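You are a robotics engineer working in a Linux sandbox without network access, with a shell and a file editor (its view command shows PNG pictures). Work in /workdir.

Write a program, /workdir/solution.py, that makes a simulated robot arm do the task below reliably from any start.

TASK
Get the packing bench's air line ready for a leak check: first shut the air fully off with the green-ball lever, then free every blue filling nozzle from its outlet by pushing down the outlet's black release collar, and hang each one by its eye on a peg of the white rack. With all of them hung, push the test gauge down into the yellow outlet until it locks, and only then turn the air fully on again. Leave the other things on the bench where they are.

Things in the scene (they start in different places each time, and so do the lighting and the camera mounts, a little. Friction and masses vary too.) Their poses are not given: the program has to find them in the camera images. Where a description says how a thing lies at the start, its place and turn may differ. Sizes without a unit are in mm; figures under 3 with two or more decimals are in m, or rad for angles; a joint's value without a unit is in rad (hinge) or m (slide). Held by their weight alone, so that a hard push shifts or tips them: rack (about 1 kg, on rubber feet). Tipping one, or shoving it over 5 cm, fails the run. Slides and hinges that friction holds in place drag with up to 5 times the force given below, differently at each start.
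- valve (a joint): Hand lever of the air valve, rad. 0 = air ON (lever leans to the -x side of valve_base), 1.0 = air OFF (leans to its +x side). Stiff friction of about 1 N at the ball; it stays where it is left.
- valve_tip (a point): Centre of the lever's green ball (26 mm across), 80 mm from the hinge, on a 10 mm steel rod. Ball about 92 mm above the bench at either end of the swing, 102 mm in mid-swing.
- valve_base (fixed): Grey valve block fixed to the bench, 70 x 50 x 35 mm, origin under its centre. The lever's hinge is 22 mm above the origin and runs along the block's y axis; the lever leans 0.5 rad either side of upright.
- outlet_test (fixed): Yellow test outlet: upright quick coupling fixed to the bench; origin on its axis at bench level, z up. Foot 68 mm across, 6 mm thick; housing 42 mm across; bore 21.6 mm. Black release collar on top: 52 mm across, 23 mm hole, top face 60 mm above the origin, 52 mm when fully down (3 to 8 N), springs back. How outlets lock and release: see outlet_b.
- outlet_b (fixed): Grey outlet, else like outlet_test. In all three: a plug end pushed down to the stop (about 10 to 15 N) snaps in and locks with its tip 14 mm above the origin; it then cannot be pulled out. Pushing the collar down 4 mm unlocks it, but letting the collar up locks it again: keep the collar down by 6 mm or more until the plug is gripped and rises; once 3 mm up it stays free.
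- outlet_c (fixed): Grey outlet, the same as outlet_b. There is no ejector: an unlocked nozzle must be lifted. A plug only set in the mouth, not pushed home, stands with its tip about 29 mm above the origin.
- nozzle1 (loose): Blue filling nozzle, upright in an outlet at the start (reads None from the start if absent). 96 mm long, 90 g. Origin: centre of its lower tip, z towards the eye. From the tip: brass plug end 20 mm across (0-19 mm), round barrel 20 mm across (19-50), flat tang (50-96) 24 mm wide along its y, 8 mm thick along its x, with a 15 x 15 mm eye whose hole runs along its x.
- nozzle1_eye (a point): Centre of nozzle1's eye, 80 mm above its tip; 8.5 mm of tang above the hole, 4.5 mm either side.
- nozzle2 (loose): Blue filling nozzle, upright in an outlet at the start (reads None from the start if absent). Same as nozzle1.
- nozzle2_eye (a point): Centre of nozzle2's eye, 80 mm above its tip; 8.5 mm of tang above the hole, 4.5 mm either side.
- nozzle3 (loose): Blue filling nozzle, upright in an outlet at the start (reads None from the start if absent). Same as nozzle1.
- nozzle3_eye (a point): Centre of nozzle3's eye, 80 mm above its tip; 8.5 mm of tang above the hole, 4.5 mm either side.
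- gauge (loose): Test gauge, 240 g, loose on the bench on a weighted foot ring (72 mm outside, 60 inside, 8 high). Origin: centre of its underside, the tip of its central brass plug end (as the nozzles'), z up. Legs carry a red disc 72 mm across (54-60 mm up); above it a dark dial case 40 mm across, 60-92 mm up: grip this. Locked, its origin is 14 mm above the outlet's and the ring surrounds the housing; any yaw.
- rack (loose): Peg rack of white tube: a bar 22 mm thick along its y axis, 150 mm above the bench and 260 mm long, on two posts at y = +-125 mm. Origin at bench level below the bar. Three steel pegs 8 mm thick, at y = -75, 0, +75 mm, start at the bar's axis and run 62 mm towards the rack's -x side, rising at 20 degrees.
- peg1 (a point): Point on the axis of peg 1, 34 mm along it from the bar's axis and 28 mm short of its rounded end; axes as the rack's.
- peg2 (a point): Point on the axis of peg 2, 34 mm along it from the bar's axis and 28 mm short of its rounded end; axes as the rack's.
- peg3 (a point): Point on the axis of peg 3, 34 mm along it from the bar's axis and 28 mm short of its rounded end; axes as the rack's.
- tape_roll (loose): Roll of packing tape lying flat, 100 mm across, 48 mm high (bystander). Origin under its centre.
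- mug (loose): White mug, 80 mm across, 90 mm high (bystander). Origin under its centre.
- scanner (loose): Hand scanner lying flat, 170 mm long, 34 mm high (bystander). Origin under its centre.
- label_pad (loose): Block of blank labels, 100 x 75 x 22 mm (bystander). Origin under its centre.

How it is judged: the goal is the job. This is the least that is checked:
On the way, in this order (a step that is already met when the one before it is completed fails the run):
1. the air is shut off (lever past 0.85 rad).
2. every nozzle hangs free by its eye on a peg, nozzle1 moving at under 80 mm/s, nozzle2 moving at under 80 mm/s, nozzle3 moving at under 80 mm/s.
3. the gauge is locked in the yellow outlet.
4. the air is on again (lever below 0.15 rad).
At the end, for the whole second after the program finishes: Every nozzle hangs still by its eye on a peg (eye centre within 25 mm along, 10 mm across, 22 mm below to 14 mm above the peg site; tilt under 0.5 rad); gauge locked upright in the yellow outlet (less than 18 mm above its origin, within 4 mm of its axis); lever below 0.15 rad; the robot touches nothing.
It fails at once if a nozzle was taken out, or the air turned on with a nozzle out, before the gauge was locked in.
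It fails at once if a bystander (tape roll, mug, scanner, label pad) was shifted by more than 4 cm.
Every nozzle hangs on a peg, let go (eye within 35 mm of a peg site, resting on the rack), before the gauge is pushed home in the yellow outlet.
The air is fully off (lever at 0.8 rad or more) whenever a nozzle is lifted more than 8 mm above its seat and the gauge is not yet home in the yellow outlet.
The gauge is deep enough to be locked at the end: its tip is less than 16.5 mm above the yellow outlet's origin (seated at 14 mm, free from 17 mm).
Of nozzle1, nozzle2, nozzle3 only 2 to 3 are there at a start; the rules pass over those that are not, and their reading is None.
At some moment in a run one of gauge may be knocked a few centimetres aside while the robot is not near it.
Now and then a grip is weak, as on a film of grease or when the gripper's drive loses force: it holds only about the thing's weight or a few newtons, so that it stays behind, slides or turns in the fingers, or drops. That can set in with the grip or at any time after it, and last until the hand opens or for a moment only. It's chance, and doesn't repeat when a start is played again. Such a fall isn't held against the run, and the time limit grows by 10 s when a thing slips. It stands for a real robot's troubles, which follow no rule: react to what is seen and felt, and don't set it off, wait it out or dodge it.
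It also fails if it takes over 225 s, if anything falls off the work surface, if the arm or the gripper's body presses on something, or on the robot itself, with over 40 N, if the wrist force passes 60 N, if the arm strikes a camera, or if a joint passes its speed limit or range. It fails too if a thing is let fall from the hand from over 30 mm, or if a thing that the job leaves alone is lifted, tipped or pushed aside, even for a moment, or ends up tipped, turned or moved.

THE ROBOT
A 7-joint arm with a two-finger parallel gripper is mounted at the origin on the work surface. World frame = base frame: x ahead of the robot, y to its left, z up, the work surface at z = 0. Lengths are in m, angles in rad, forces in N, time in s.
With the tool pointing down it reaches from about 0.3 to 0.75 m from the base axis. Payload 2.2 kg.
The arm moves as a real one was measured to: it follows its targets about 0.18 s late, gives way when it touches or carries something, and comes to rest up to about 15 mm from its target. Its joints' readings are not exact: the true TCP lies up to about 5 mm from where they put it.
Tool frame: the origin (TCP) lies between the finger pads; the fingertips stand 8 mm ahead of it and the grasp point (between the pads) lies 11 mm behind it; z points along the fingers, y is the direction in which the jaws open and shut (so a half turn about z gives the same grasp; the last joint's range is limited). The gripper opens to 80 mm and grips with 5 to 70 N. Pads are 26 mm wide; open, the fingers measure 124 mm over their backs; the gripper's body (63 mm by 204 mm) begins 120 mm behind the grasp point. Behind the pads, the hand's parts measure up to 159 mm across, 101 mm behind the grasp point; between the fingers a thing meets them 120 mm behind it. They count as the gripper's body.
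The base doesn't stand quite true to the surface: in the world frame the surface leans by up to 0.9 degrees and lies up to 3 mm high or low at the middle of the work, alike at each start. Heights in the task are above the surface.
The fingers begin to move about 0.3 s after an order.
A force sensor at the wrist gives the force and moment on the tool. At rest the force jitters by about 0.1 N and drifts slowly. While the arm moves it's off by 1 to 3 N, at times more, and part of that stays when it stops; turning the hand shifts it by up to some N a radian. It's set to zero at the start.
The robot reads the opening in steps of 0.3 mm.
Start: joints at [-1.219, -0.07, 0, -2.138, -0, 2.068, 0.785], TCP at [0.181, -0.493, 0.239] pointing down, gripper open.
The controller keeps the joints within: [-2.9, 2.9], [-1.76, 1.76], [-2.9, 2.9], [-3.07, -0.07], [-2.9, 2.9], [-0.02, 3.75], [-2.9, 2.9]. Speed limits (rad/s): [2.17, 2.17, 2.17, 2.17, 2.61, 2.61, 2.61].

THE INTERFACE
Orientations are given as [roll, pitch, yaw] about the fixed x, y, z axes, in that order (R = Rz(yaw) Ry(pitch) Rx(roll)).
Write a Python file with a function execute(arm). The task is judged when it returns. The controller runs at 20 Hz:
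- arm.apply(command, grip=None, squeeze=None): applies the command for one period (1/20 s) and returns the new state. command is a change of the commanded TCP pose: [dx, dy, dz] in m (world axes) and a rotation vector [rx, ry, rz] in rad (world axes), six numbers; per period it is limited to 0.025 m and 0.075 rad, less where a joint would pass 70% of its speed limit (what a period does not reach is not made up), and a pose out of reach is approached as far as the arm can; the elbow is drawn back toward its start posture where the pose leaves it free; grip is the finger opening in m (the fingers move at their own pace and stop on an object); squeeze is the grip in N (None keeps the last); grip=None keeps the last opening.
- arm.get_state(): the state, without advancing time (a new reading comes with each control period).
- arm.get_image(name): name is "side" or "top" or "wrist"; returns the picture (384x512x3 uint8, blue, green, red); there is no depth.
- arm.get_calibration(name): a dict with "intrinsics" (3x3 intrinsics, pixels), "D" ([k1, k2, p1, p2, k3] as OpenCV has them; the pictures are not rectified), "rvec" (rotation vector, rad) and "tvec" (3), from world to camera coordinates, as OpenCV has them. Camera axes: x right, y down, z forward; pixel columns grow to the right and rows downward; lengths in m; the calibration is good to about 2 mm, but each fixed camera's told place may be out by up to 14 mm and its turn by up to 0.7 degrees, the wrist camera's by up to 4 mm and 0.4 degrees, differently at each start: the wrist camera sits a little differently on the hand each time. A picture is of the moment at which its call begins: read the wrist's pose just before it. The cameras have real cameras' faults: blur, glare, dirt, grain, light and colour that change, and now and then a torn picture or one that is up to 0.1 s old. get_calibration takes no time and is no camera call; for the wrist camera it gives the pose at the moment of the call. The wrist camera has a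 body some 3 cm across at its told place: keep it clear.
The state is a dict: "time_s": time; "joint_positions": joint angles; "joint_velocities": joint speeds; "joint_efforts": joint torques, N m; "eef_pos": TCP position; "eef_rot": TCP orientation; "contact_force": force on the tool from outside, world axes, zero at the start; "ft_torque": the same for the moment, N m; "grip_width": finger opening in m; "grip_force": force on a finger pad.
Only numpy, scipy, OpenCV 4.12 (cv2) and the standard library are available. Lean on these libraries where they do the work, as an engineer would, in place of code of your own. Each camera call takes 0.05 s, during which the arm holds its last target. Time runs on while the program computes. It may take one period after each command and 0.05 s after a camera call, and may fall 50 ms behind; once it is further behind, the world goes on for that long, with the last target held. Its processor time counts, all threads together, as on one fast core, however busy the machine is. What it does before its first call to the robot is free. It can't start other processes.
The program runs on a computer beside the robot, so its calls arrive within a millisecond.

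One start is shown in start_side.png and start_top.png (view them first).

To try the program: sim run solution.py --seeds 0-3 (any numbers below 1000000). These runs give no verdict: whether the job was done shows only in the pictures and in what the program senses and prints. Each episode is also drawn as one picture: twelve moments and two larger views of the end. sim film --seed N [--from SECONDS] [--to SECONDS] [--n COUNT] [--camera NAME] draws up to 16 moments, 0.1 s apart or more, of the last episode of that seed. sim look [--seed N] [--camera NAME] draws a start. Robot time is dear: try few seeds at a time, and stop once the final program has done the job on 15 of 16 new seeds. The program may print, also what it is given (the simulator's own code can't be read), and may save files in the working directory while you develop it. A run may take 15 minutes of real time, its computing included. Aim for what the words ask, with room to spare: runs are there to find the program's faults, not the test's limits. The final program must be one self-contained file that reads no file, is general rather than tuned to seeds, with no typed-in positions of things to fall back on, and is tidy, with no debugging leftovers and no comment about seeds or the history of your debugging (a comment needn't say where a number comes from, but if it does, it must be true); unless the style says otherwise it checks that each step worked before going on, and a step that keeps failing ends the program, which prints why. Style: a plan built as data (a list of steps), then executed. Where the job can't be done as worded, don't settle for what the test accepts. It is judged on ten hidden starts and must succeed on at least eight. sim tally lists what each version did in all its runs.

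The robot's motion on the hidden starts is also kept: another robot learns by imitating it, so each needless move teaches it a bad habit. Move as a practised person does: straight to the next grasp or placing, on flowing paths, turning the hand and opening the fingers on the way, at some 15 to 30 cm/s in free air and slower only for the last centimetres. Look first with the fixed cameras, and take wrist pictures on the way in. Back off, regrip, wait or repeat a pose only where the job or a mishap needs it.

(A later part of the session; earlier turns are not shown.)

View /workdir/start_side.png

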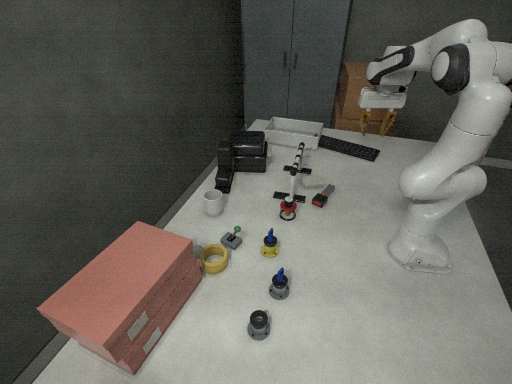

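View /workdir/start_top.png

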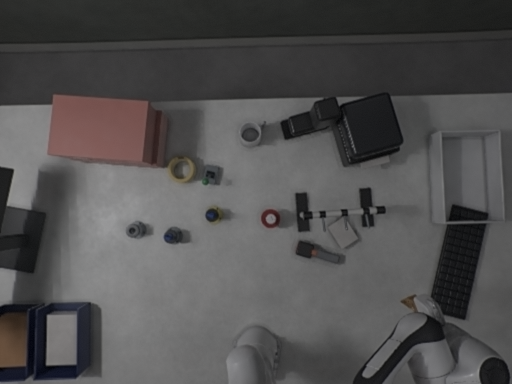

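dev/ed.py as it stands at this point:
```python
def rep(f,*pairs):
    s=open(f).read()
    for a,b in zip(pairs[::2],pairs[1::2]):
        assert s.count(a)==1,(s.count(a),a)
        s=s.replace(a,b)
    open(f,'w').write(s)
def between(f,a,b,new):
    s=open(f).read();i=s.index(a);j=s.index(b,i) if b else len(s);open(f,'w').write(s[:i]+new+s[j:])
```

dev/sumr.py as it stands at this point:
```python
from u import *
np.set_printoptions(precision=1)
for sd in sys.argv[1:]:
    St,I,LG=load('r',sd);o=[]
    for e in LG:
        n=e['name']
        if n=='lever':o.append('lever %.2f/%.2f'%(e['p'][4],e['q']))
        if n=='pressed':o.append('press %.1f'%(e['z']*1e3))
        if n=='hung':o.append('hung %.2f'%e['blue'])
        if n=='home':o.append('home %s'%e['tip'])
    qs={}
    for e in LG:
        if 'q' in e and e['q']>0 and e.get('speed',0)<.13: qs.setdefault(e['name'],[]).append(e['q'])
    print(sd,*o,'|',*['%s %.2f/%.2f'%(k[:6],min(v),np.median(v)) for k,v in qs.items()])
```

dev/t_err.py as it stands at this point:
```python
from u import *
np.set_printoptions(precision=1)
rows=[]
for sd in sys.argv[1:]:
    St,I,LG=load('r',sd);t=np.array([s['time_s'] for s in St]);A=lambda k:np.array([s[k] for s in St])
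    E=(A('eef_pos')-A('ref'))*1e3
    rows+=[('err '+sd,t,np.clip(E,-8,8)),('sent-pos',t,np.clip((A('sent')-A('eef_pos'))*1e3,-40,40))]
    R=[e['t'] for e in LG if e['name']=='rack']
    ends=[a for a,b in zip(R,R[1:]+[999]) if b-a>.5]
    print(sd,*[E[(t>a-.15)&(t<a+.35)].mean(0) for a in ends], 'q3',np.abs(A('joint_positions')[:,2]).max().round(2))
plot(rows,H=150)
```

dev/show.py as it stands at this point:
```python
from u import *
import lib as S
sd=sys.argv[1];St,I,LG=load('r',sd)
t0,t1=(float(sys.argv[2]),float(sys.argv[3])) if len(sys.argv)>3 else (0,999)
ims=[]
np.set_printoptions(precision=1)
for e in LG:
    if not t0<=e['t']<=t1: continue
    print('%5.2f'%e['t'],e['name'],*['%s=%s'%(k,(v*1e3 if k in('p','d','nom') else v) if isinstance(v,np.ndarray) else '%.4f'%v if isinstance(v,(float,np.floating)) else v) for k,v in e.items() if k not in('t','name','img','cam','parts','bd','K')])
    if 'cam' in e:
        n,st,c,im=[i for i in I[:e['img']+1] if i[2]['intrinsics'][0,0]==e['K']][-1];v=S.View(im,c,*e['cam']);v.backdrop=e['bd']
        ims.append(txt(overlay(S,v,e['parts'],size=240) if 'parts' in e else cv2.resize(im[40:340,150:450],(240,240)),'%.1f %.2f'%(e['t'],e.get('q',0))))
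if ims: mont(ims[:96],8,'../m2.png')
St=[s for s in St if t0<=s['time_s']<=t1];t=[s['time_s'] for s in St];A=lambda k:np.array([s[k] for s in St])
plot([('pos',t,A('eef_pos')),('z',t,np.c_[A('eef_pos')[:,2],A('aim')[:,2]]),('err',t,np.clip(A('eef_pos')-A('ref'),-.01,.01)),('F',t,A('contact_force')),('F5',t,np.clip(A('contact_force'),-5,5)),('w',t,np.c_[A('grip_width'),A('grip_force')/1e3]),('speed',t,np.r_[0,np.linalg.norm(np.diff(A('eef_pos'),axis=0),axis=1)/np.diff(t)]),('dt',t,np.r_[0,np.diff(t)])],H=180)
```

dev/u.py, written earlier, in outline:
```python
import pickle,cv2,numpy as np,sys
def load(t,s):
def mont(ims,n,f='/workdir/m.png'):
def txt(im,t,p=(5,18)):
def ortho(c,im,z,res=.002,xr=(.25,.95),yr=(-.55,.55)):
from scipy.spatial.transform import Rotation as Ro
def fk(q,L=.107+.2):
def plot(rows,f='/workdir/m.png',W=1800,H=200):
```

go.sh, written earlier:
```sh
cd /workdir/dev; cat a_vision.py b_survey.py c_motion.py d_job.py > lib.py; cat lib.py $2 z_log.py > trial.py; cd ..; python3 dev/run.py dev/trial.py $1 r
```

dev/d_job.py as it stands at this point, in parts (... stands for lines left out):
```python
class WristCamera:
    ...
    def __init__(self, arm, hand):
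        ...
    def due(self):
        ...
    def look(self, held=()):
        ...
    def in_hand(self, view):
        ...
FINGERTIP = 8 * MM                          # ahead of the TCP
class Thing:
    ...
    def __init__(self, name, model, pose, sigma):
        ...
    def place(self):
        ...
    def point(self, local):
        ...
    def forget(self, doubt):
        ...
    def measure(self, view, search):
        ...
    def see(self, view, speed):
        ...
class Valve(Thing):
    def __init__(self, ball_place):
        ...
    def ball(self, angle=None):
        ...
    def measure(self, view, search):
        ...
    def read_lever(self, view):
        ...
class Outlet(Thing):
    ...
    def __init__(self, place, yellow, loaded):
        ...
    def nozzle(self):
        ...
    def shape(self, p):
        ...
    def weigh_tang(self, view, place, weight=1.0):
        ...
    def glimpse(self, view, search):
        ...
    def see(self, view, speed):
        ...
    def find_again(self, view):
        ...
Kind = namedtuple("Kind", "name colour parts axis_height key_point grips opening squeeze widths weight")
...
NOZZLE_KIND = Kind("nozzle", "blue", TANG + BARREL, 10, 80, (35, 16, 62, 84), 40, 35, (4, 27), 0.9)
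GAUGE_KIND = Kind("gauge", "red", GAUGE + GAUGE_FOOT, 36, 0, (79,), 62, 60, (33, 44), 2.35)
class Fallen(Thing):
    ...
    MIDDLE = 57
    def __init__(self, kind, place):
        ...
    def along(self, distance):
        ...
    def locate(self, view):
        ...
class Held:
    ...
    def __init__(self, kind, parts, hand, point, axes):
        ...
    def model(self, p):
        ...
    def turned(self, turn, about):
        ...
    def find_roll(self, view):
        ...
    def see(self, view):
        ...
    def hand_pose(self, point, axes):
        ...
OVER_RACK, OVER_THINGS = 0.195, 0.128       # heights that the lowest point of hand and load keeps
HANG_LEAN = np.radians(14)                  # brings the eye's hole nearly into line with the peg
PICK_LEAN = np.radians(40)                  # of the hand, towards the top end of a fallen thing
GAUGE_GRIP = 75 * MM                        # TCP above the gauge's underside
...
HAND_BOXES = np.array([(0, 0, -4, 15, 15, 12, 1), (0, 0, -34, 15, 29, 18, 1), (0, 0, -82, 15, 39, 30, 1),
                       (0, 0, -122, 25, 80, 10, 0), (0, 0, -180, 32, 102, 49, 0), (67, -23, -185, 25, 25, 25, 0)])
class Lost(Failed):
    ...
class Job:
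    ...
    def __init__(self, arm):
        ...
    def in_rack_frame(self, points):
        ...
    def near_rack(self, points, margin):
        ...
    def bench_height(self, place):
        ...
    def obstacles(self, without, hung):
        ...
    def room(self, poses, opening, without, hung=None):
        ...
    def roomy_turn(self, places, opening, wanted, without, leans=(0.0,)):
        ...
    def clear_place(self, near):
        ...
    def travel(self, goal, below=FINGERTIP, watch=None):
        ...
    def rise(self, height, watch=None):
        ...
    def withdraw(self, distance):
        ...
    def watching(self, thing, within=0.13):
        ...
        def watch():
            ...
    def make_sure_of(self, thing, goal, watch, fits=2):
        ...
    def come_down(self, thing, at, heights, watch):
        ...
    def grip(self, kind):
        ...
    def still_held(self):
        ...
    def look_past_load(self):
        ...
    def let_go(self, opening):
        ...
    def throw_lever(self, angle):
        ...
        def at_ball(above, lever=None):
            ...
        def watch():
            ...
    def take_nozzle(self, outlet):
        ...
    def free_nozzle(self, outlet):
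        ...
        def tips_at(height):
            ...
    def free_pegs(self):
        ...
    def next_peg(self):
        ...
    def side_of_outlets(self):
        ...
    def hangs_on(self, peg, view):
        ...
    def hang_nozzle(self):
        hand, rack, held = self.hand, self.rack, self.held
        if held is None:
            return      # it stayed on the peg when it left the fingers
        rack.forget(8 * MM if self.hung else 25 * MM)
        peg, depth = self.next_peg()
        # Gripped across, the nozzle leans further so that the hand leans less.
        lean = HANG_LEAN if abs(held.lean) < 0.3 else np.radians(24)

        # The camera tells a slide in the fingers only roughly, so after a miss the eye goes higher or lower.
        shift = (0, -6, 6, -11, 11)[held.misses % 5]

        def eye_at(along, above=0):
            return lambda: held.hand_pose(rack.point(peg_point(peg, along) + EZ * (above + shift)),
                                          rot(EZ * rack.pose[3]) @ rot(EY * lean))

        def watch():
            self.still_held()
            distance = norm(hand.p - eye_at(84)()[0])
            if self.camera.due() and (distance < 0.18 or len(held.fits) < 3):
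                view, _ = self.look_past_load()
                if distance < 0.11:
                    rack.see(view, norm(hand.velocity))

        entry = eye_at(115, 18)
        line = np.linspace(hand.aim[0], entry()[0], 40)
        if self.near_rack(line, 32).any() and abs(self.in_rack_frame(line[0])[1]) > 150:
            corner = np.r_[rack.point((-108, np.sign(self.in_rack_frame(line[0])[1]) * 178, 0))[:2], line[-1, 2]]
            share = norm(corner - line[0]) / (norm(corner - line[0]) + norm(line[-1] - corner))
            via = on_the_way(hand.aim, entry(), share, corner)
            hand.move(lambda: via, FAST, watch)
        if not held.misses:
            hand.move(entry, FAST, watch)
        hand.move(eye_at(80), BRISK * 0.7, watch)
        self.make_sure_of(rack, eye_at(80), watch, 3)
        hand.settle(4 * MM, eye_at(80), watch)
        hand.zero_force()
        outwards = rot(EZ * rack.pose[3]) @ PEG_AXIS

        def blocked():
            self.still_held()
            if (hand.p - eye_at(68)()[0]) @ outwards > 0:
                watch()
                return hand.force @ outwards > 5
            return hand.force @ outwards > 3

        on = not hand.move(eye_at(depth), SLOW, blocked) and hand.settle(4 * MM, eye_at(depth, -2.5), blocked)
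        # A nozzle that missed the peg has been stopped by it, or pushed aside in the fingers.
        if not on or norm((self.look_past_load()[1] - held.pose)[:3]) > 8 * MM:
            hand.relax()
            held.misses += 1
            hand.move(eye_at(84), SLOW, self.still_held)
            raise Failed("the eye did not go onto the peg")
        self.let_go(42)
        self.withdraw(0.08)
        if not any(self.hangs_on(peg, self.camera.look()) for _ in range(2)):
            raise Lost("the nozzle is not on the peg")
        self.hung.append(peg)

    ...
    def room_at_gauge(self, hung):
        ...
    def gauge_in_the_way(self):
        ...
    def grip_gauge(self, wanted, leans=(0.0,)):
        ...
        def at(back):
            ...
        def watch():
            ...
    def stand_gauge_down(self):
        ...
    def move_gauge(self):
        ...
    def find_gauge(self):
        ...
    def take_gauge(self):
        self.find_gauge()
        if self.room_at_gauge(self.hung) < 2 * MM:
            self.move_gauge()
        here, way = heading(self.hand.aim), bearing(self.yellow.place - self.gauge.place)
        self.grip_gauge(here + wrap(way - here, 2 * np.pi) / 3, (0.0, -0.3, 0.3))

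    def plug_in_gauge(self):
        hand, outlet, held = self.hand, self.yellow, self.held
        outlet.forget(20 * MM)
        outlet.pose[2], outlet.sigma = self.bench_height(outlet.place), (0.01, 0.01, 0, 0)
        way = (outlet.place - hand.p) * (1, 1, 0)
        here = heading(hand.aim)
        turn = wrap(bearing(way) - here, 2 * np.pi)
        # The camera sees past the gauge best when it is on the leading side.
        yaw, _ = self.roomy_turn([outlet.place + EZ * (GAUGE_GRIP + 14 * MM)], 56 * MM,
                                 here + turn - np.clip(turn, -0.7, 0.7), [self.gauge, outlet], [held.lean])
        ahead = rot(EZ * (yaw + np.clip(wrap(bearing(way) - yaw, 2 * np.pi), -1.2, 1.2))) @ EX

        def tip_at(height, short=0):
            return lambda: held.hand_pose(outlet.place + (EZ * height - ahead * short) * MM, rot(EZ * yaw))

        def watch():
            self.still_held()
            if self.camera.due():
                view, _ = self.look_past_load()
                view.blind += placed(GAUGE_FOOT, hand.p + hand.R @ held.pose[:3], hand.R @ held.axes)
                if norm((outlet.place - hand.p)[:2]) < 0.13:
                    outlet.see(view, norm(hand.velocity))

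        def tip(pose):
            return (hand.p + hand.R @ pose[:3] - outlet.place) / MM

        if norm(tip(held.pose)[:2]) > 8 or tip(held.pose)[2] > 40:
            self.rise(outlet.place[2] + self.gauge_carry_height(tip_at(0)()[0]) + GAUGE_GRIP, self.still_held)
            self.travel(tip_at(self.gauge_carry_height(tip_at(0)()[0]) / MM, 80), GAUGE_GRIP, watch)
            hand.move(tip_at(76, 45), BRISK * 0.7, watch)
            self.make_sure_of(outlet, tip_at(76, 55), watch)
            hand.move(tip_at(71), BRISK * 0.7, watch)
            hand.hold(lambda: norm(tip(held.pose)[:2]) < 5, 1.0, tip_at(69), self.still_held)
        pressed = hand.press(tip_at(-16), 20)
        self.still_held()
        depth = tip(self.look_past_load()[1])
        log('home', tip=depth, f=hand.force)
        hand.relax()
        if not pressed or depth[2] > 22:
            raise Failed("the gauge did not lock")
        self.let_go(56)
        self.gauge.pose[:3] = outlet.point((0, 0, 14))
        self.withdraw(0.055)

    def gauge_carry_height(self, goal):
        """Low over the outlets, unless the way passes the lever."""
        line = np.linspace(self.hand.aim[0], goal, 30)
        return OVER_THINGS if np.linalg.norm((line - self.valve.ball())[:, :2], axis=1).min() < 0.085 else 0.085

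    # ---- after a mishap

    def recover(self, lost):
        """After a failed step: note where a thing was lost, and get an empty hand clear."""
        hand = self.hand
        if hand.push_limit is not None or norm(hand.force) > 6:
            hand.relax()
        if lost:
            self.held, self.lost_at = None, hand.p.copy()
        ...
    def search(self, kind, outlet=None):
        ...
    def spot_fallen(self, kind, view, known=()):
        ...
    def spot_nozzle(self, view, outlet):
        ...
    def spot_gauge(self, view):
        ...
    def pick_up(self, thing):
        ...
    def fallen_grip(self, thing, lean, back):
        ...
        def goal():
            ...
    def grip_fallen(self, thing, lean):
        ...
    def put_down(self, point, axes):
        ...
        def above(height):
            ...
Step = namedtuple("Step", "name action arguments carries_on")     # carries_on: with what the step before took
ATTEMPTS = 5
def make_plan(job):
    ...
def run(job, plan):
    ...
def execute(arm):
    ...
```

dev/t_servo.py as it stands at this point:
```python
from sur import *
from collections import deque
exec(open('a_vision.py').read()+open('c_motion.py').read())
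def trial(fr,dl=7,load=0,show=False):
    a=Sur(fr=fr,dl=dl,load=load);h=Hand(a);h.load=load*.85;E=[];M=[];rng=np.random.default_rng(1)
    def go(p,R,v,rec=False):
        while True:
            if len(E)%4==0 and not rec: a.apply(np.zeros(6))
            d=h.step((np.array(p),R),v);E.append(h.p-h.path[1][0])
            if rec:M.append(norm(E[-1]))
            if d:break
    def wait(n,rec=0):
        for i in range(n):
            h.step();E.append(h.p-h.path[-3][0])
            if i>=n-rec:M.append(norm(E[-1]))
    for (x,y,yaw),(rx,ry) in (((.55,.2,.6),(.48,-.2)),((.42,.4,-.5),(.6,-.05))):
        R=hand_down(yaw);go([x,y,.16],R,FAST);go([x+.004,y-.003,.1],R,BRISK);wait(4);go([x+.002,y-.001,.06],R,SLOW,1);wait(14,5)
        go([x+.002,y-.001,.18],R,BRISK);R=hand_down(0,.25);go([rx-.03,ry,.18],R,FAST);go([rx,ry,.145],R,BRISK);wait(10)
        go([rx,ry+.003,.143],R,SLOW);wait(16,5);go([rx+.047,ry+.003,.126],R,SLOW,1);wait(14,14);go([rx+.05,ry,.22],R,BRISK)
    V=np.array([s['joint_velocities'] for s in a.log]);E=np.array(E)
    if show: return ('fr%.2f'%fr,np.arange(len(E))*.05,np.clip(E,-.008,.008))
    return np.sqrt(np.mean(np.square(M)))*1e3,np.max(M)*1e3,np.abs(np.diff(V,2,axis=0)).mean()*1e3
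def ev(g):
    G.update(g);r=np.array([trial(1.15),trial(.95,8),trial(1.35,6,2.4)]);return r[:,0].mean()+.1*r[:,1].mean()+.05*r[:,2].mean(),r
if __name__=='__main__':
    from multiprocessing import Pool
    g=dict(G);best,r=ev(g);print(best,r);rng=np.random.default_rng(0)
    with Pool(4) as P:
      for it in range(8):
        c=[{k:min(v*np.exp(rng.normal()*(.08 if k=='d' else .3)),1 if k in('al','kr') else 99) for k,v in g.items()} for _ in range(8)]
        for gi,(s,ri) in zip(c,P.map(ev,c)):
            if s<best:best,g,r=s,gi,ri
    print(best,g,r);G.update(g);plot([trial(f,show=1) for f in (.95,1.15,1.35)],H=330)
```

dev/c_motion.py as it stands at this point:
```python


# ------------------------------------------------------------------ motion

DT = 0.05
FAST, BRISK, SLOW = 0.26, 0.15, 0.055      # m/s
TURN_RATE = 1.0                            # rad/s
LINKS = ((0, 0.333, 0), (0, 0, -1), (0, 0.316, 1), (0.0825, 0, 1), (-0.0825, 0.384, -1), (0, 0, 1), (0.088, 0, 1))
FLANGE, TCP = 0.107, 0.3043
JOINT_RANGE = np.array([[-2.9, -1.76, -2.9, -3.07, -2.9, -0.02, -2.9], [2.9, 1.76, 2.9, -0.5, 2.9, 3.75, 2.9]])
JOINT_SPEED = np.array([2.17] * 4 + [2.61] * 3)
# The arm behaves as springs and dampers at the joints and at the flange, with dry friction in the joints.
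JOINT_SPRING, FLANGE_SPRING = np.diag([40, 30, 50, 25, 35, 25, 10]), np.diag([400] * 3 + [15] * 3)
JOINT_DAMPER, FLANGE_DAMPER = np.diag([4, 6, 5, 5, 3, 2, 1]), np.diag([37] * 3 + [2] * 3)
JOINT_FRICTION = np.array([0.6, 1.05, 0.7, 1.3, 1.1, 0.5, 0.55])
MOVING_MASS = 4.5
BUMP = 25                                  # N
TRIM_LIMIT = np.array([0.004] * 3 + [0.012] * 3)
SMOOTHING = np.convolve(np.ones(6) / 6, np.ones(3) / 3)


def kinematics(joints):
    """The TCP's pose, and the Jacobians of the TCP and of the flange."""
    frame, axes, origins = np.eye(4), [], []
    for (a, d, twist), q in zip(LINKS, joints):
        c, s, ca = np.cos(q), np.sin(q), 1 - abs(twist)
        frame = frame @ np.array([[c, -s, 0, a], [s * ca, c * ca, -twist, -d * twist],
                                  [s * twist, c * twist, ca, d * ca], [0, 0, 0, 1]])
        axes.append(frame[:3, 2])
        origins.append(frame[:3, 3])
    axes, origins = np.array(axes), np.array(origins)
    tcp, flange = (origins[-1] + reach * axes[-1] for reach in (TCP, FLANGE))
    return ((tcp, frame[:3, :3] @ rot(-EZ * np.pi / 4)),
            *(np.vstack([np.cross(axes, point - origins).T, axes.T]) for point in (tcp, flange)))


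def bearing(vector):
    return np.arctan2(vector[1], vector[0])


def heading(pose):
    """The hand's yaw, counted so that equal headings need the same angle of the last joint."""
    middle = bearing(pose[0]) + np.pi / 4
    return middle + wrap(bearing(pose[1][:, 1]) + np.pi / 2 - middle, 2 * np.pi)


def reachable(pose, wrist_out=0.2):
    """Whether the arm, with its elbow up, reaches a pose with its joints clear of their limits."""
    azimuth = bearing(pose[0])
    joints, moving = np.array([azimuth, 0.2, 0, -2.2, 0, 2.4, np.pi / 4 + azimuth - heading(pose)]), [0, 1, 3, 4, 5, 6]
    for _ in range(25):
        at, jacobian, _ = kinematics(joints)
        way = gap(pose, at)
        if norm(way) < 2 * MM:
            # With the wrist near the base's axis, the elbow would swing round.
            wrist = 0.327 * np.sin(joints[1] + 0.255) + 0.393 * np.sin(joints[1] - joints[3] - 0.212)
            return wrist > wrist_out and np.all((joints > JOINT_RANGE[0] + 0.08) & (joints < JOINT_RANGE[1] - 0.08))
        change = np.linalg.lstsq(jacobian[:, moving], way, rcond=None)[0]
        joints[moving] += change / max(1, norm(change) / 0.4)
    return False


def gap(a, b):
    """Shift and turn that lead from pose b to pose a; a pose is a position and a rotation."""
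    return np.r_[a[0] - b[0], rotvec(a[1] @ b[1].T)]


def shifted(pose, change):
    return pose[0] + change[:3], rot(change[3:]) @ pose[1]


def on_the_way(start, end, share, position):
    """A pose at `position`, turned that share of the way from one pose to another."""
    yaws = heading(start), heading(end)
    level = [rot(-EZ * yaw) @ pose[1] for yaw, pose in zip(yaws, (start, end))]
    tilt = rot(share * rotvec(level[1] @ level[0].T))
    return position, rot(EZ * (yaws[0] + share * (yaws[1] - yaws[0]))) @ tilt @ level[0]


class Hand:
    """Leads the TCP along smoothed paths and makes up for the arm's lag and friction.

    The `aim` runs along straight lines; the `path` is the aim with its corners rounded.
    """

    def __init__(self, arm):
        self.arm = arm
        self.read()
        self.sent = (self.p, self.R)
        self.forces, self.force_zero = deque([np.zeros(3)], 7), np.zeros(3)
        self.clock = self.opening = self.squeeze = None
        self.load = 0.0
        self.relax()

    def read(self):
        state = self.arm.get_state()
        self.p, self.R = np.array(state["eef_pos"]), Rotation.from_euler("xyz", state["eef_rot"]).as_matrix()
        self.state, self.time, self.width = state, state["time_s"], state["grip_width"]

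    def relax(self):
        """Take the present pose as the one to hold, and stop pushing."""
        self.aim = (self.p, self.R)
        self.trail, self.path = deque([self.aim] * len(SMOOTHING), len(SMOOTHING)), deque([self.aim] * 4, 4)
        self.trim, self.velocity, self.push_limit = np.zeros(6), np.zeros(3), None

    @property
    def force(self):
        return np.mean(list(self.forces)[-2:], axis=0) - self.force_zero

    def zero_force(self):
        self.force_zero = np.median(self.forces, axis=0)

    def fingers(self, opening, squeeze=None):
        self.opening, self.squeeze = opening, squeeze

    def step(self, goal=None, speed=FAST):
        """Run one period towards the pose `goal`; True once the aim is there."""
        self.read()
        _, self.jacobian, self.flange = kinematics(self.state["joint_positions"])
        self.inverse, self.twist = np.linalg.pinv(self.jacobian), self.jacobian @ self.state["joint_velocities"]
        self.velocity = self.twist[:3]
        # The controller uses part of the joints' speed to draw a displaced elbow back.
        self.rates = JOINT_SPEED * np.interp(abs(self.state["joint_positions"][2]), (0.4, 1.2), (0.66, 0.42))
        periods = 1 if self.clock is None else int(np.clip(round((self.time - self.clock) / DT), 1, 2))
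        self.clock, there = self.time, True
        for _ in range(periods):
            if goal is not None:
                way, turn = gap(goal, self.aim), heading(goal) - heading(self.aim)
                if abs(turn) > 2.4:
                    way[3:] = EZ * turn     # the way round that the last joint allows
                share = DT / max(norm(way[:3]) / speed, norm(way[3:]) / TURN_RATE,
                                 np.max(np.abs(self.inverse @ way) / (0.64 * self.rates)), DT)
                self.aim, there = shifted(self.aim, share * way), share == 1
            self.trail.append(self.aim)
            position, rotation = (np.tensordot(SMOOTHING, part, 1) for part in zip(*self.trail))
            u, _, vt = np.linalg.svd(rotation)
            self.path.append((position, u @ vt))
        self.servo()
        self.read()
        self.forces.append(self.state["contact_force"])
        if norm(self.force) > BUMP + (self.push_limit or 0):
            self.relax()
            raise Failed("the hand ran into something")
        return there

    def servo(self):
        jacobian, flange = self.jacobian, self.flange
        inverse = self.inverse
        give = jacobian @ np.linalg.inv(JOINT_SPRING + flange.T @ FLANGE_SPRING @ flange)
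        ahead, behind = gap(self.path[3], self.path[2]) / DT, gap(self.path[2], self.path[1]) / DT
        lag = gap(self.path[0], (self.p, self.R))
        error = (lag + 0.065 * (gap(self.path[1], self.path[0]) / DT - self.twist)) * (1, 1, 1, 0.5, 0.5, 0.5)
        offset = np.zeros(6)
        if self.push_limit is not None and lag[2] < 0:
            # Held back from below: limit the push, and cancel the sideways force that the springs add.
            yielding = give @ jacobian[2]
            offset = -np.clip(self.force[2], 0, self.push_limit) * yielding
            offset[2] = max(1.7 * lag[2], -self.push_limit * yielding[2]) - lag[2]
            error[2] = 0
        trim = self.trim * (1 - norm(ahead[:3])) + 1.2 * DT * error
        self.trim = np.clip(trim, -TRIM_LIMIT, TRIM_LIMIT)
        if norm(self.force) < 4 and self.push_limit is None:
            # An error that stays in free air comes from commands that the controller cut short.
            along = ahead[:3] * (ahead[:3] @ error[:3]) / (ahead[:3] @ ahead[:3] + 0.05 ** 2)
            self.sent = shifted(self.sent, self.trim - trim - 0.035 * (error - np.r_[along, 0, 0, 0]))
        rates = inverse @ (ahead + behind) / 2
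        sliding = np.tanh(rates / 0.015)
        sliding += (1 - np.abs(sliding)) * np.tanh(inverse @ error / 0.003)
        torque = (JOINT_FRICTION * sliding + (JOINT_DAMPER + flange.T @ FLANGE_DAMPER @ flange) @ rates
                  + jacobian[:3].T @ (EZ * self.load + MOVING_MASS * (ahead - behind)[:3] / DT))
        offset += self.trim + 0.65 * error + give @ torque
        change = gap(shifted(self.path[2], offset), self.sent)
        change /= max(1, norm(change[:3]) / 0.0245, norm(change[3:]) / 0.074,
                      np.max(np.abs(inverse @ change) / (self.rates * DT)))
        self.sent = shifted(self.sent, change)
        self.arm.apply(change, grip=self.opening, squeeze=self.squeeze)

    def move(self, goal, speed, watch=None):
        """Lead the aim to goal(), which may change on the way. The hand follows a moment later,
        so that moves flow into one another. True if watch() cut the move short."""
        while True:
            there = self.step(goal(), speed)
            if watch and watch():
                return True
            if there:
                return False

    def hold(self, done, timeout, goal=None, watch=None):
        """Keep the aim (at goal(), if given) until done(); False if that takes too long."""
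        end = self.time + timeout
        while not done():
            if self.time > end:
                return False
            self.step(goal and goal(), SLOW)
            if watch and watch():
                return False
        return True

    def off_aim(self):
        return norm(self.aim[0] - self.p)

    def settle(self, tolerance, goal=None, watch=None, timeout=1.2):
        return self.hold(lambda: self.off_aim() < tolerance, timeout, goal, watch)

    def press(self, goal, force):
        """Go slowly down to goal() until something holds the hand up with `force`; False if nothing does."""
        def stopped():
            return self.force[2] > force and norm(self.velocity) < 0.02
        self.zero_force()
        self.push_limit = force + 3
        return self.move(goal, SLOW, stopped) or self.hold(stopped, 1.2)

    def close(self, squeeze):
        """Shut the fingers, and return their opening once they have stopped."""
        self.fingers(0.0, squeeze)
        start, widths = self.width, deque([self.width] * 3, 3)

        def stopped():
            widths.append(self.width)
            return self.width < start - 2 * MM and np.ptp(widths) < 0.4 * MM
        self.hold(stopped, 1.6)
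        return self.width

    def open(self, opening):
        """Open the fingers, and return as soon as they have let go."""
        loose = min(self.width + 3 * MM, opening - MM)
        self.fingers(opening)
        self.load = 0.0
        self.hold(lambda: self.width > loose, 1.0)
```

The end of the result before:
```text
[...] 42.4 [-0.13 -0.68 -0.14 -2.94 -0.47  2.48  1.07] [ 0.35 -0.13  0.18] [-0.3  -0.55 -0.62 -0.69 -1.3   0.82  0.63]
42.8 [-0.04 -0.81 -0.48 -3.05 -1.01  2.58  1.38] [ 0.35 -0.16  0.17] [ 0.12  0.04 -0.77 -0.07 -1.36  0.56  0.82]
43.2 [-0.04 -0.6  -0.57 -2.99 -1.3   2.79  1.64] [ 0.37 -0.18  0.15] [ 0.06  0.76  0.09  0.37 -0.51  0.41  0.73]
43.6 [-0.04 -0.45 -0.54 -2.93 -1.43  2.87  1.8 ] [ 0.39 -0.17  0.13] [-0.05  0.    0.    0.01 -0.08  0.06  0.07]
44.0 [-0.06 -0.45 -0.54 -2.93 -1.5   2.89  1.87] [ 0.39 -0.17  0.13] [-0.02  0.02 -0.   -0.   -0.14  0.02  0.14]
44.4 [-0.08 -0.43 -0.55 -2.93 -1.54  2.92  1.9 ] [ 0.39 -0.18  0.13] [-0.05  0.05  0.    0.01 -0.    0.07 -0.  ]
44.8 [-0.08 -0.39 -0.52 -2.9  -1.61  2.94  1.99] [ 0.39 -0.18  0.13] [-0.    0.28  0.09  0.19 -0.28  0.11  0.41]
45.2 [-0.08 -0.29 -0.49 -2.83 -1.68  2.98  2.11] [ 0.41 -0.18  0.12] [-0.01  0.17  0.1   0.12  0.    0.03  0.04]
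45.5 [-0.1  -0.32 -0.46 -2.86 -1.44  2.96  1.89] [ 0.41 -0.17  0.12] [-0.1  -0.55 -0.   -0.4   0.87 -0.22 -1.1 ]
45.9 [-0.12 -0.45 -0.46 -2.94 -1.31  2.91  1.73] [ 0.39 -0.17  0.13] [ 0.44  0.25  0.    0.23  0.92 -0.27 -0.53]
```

```bash
cd /workdir/dev; python3 - <<'E'
from ed import *
rep('d_job.py','''        lean = HANG_LEAN if abs(held.lean) < 0.3 else np.radians(24)
''','''        lean, start = (HANG_LEAN, 115) if abs(held.lean) < 0.3 else (np.radians(24), 96)
''','entry = eye_at(115, 18)','entry = eye_at(start, 18)')
E
cat > inj4.py <<'E'

# ---- dev: pretend mug under a peg, gauge estimate off, gauge let go above the mouth, lever let go early
N = {}
_init, _press, _close = Job.__init__, Hand.press, Hand.close
def init(self, arm):
    _init(self, arm); self.mug = np.array([-40., -75, 88]); self.gauge.pose[:2] += (-.035, .03)
def press(self, goal, force):
    if force == 20 and not N.get('p'):
        N['p'] = 1; g = (self.aim[0] - EZ * .02, self.aim[1]); self.move(lambda: g, SLOW); self.settle(.004)
        self.fingers(.06); t = self.time; self.hold(lambda: self.time > t + .7, 2)
        g = (self.aim[0] + EZ * .05, self.aim[1]); self.move(lambda: g, BRISK); self.settle(.004); self.close(30); raise Lost('inj')
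    return _press(self, goal, force)
_step = Hand.step
def step(self, goal=None, speed=FAST):
    if speed == 0.1 and not N.get('l'):
        N.setdefault('t', self.time)
        if self.time > N['t'] + .45: self.opening = .05; N['l'] = 1
    return _step(self, goal, speed)
Job.__init__, Hand.press, Hand.step = init, press, step
E
bash go.sh 23 inj4.py; python3 sumr.py 23; python3 t_err.py 23
```

```text
seed 23: ran (51.78 s, 0.23 s of it while the program computed)
  peaks (forces smoothed over 0.04 s; joint_speed as a share of its limit): {'wrist_N': 24.74, 'joint_speed': 0.41}
  printed:
      0.0 s  shut the air off
      7.0 s    failed: the lever stands at 0.61 rad
      7.8 s  shut the air off
     11.2 s  take the nozzle of the yellow outlet
     14.7 s  hang the nozzle
     19.1 s  take the nozzle of the grey outlet
     24.8 s  hang the nozzle
     30.4 s  take the gauge
     33.3 s  push the gauge home
     38.7 s    failed: inj
     39.2 s  take the gauge
     41.9 s  push the gauge home
     43.7 s    failed: the gauge did not lock
     43.7 s  push the gauge home
     46.8 s    failed: the gauge did not lock
     46.8 s  push the gauge home
     48.6 s    failed: the gauge did not lock
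     48.6 s  push the gauge home
     50.4 s    failed: the gauge did not lock
    stopped: 'push the gauge home' failed 5 times; the last time, the gauge did not lock
    ID 097b26b2
seed 23 drawn, picture: /workdir/pics/film_52_23.png
1 run

23 lever 0.61/0.59 lever 0.95/0.79 press 51.6 hung 0.53 press 54.4 hung 0.56 home [-0.6 -0.3 12. ] home [ 1.5  3.6 13.2] home [ 2.2  4.2 12.4] home [ 2.4  4.6 12.2] | mount 0.85/0.85 ball 0.54/0.63 valve 0.59/0.64 lever 0.59/0.69 yellow 0.83/0.88 held 0.58/0.81 rack 0.69/0.76 grey o 0.64/0.65 gauge 0.68/0.75 locate 0.23/0.23 uprigh 0.39/0.71
23 [-0.5  0.5  1.3] [-0.7  0.4  0.9] q3 0.44
```

```bash
cd /workdir/dev; python3 show.py 23 36 51 | cut -c1-140; python3 - <<'E'
from u import *
np.set_printoptions(precision=1)
St,I,LG=load('r',23)
for s in [s for s in St if 41.5<s['time_s']<47][::2]: print('%.1f'%s['time_s'],s['eef_pos']*1e3,s['aim']*1e3,s['contact_force'],round(s['grip_force']))
E
```

View /workdir/m2.png

```text
39.91 locate p=[ 575.7  183.2   33.  5014.     0.     2.4] q=0.2252
39.91 upright p=[573.3 183.5   1.7   0. ] q=0.7099
39.91 upright p=[573.8 185.7  12.5   0. ] q=0.7320
39.91 upright p=[572.1 189.5  41.8   0. ] q=0.3874
39.91 turn o=(np.float64(0.712906885270809), 0.0) room=0.0535
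40.11 gauge p=[573.8 185.6  10.8   0. ] q=0.7469 seen=True speed=0.0444
40.31 gauge p=[573.2 185.3   9.6   0. ] q=0.7691 seen=True speed=0.1380
40.61 gauge p=[572.4 185.3   8.4   0. ] q=0.7797 seen=True speed=0.2466
40.81 gauge p=[571.9 185.9  10.7   0. ] q=0.7233 seen=True speed=0.1222
41.01 gauge p=[571.6 186.2  10.7   0. ] q=0.7209 seen=True speed=0.0730
41.21 gauge p=[571.2 186.5  10.4   0. ] q=0.6835 seen=True speed=0.1119
41.91 turn o=(np.float64(0.7175780166730306), np.float64(-0.0017066843285055292)) room=0.0562
43.76 held p=[-1.5  0.2 67.9  0.  15.4  0. ] q=0.7096 nom=[-0.9 -0.  74.8  0.   0.   0. ]
43.76 home tip=[-0.6 -0.3 12. ] f=[-0.7  0.1 15.9]
43.76 turn o=(np.float64(-1.082421983326971), np.float64(-0.0017066843285055292)) room=0.0790
46.81 held p=[ -4.1  -0.1  66.3   0.  -22.2   0. ] q=0.7387 nom=[-0.9 -0.  74.8  0.   0.   0. ]
46.81 home tip=[ 1.5  3.6 13.2] f=[ 1.8 -2.7  2.9]
46.81 turn o=(np.float64(-1.2824219833269712), np.float64(-0.0017066843285055292)) room=0.0785
48.61 held p=[ -4.8  -0.2  66.2   0.  -20.7   0. ] q=0.7358 nom=[-1.5  0.  67.9  0.   0.   0. ]
48.61 home tip=[ 2.2  4.2 12.4] f=[-0.1 -0.5  5.2]
48.61 turn o=(np.float64(-1.2824219833269712), np.float64(-0.0017066843285055292)) room=0.0785
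50.41 held p=[ -6.7  -0.1  66.4   0.  -35.2   0. ] q=0.7268 nom=[ -4.1  -0.1  66.3   0.  -20.7   0. ]
50.41 home tip=[ 2.4  4.6 12.2] f=[-2.7  1.7 -0. ]
41.5 [572.9 186.5  84.1] [571.9 185.9  85.7] [-2.4  1.  -0.2] 0
41.6 [572.5 186.6  85.3] [571.9 185.9  85.7] [-2.4  0.8  0.3] 0
41.7 [572.7 186.4  85.7] [571.9 185.9  85.7] [-2.4  0.8 -0. ] 0
41.8 [572.4 186.2  85.4] [571.9 185.9  85.7] [-3.6  2.1  1.4] 60
41.9 [572.3 186.5  85.4] [571.9 185.9  85.7] [-2.7  0.8  1.1] 60
42.0 [572.3 186.5  85.4] [572.7 186.9  80. ] [-2.7  1.5  0.9] 42
42.1 [572.4 186.6  85.5] [573.  187.4  74.5] [-2.9  1.6  0.6] 42
42.2 [572.6 186.9  85.4] [573.4 187.9  69. ] [-3.3  1.3  2.2] 42
42.3 [573.3 187.7  85. ] [573.7 188.4  63.6] [-3.3  0.5  5. ] 42
42.4 [573.9 188.5  83.4] [574.1 188.9  58.1] [-2.9  0.2  5.6] 42
42.5 [573.6 188.7  78.8] [574.2 189.1  55.9] [-2.9  0.9 10.2] 44
42.6 [574.8 189.7  77.4] [574.2 189.1  55.9] [-3.9  0.2 12.2] 42
42.7 [574.7 189.7  77.3] [574.2 189.1  55.9] [-4.7  0.8 14.8] 42
42.8 [574.7 189.7  77.2] [574.2 189.1  55.9] [-4.6  0.7 16. ] 42
42.9 [574.5 189.6  77.1] [574.2 189.1  55.9] [-3.3  0.8 16.6] 42
43.0 [573.9 189.3  77. ] [574.2 189.1  55.9] [-2.7  1.1 15.8] 42
43.1 [573.6 189.1  77. ] [574.2 189.1  55.9] [-2.9  0.9 15.6] 42
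43.2 [573.8 189.2  77. ] [574.2 189.1  55.9] [-2.9  0.8 16.2] 42
43.3 [573.8 189.2  77. ] [574.2 189.1  55.9] [-3.2  0.8 16.1] 42
43.4 [573.8 189.2  77. ] [574.2 189.1  55.9] [-3.1  0.9 16.4] 42
43.5 [573.8 189.2  77. ] [574.2 189.1  55.9] [-3.   0.9 16.3] 42
43.6 [573.8 189.2  77. ] [574.2 189.1  55.9] [-3.2  1.1 16.5] 42
43.7 [573.8 189.2  77. ] [574.2 189.1  55.9] [-3.1  0.9 16.5] 42
43.9 [574.1 189.3  77.3] [573.8 189.1  75.2] [-3.7  1.3 10.5] 41
44.0 [574.9 190.   79.2] [573.8 189.   74.1] [-2.8  0.9  1.7] 40
44.1 [574.9 190.   79.3] [573.8 189.   72.9] [-3.3  1.1  2.6] 42
44.2 [575.1 189.8  79.3] [573.9 188.9  71.7] [-2.6  0.5  4.7] 42
44.3 [575.4 189.8  79.2] [573.9 188.8  70.5] [-3.6  0.1  4.9] 42
44.4 [575.8 190.   79.1] [573.9 188.8  69.4] [-2.7  1.8  5.9] 42
44.5 [576.1 189.9  79. ] [573.9 188.7  68.2] [-2.2  0.9  6.7] 42
44.6 [576.3 189.8  78.9] [573.9 188.6  67. ] [-1.9  2.   8.4] 42
44.7 [576.4 189.7  78.8] [573.9 188.5  65.8] [-2.6  2.3  7.8] 42
44.8 [576.4 189.6  78.7] [573.9 188.5  64.7] [-0.4  0.4  8.9] 42
44.9 [576.4 189.4  78.6] [573.9 188.4  63.5] [-1.4  0.6  9.4] 42
45.0 [576.4 189.3  78.5] [574.  188.3  62.3] [-1.6  0.5  8.7] 42
45.1 [576.4 189.1  78.4] [574.  188.2  61.1] [-1.4  0.1  9.9] 42
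45.2 [576.5 189.   78.2] [574.  188.2  60. ] [-2.4 -0.3 11.4] 42
45.3 [576.5 188.9  77.9] [574.  188.1  58.8] [-1.9 -0.4 13.7] 42
45.4 [576.5 188.7  77.7] [574.  188.   57.6] [-1.4 -0.9 14.6] 42
45.5 [576.5 188.5  77.5] [574.  187.9  56.4] [-2.4 -0.4 15.3] 42
45.6 [576.5 188.4  77.3] [574.  187.9  55.9] [-3.3 -1.  17.2] 42
45.7 [576.5 188.3  77.2] [574.  187.9  55.9] [-2.3 -1.9 18.8] 42
45.8 [576.5 188.3  77.1] [574.  187.9  55.9] [-3.3 -1.2 16.3] 42
45.9 [576.4 188.5  77. ] [574.  187.9  55.9] [-2.2 -0.7 16.8] 42
46.0 [576.3 188.4  77. ] [574.  187.9  55.9] [-1.7 -2.  17. ] 42
46.1 [576.3 188.1  77. ] [574.  187.9  55.9] [-1.3 -0.7 16. ] 42
46.2 [576.3 187.9  77. ] [574.  187.9  55.9] [-1.5 -0.9 16.4] 42
46.3 [576.2 188.1  77. ] [574.  187.9  55.9] [-1.7 -1.2 16.6] 42
46.4 [576.2 188.1  76.9] [574.  187.9  55.9] [-1.2 -1.  17. ] 42
46.5 [576.1 188.4  76.9] [574.  187.9  55.9] [-1.2 -1.4 18.1] 42
46.6 [576.1 188.2  76.7] [574.  187.9  55.9] [-1.2 -1.2 18.8] 42
46.7 [576.2 187.9  76.7] [574.  187.9  55.9] [-1.1 -1.  18.8] 42
46.8 [576.  188.4  76.7] [574.  187.9  55.9] [-1.3 -1.8 19.3] 42
46.9 [576.3 188.2  77.1] [575.4 188.   68.4] [-1.5 -1.  11.4] 41
```

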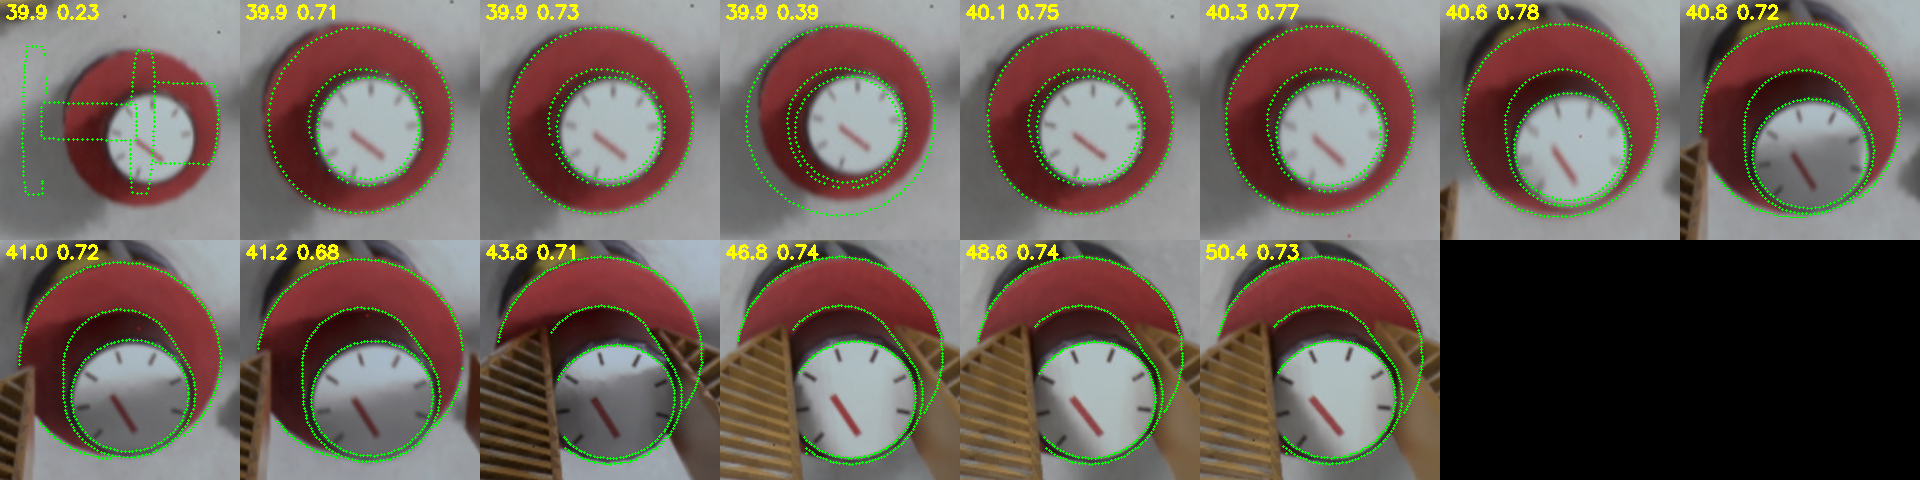

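```bash
cd /workdir/dev; python3 - <<'E'
from ed import *
rep('c_motion.py','self.push_limit = force + 3','self.push_limit = 1.2 * force + 2')
f='d_job.py'
between(f,'    def plug_in_gauge','    def gauge_carry_height','''    def plug_in_gauge(self):
        hand, outlet, held = self.hand, self.yellow, self.held

        def tip(pose):
            return (hand.p + hand.R @ pose[:3] - outlet.place) / MM

        if norm(tip(held.pose)[:2]) > 12 or tip(held.pose)[2] > 40:
            self.bring_gauge_over_outlet()
            hand.hold(lambda: norm(tip(held.pose)[:2]) < 5, 1.0, watch=self.still_held)
        upright = rot(EZ * heading(hand.aim))
        hand.press(lambda: held.hand_pose(outlet.point((0, 0, -35)), upright), 19)
        self.still_held()
        push, depth = hand.force[2], tip(self.look_past_load()[1])
        log('home', tip=depth, f=hand.force)
        hand.relax()
        if push < 16 or depth[2] > 20:
            hand.hold(lambda: False, 0.5)       # for the push to die away
            raise Failed("the gauge did not lock")
        self.let_go(56)
        self.gauge.pose[:3] = outlet.point((0, 0, 14))
        self.withdraw(0.055)

    def bring_gauge_over_outlet(self):
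        hand, outlet, held = self.hand, self.yellow, self.held
        outlet.forget(20 * MM)
        outlet.pose[2], outlet.sigma = self.bench_height(outlet.place), (0.01, 0.01, 0, 0)
        way, here = bearing(outlet.place - hand.p), heading(hand.aim)
        turn = wrap(way - here, 2 * np.pi) * (norm((outlet.place - hand.p)[:2]) > 0.04)
        # The camera sees past the gauge best when it is on the leading side.
        yaw, _ = self.roomy_turn([outlet.place + EZ * (GAUGE_GRIP + 14 * MM)], 56 * MM,
                                 here + turn - np.clip(turn, -0.7, 0.7), [self.gauge, outlet], [held.lean])
        ahead = rot(EZ * (yaw + np.clip(wrap(here + turn - yaw, 2 * np.pi), -1.2, 1.2))) @ EX

        def tip_at(height, short=0):
            return lambda: held.hand_pose(outlet.place + (EZ * height - ahead * short) * MM, rot(EZ * yaw))

        def watch():
            self.still_held()
            distance = norm((outlet.place - hand.p)[:2])
            if self.camera.due() and (distance < 0.2 or len(held.fits) < 3):
                view, _ = self.look_past_load()
                view.blind += placed(GAUGE_FOOT, hand.p + hand.R @ held.pose[:3], hand.R @ held.axes)
                if distance < 0.13:
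                    outlet.see(view, norm(hand.velocity))

        height = self.gauge_carry_height(outlet.place)
        self.rise(outlet.place[2] + height + GAUGE_GRIP, self.still_held)
        self.travel(tip_at(height / MM, 80), GAUGE_GRIP, watch)
        hand.move(tip_at(76, 45), BRISK * 0.7, watch)
        self.make_sure_of(outlet, tip_at(76, 55), watch)
        hand.move(tip_at(70), BRISK * 0.7, watch)

''')
E
sed -i 's/force == 20/force == 19/; s/EZ \* .02, self.aim/EZ * .036, self.aim/; s/Hand.step = init, press, step/Hand.step = init, press, _step/' inj4.py; bash go.sh 22 inj4.py; python3 sumr.py 22; python3 t_err.py 22
```

```text
seed 22: ran (63.34 s, 0.34 s of it while the program computed)
  peaks (forces smoothed over 0.04 s; joint_speed as a share of its limit): {'wrist_N': 23.06, 'joint_speed': 0.53}
  printed:
      0.0 s  shut the air off
      6.8 s  take the nozzle of the grey outlet
     11.3 s  hang the nozzle
     16.6 s  take the nozzle of the grey outlet
     21.7 s  hang the nozzle
     21.8 s    failed: the nozzle slipped out of the fingers
     22.4 s  take the nozzle of the grey outlet
     25.6 s  hang the nozzle
     30.7 s  take the nozzle of the yellow outlet
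     36.9 s  hang the nozzle
     42.1 s  take the gauge
     45.1 s  push the gauge home
     51.1 s    failed: inj
     51.6 s  take the gauge
     54.8 s  push the gauge home
     56.2 s  turn the air on
     61.9 s  done
    ID 94034afb
seed 22 drawn, picture: /workdir/pics/film_53_22.png
1 run

22 lever 0.95/0.51 press 53.1 hung 0.46 press 51.2 press 49.7 hung 0.48 press 52.4 hung 0.49 home [ 1.1 -1.1 12.5] lever -0.01/0.86 | mount 0.89/0.89 ball 0.68/0.74 valve 0.63/0.67 lever 0.51/0.69 grey o 0.73/0.76 held 0.43/0.90 rack 0.64/0.78 yellow 0.82/0.83 gauge 0.78/0.88 locate 0.18/0.22 uprigh 0.13/0.22
22 [-0.3  0.9  0.6] [-0.2  0.7  0.9] [-0.3  0.8  1. ] q3 0.4
```

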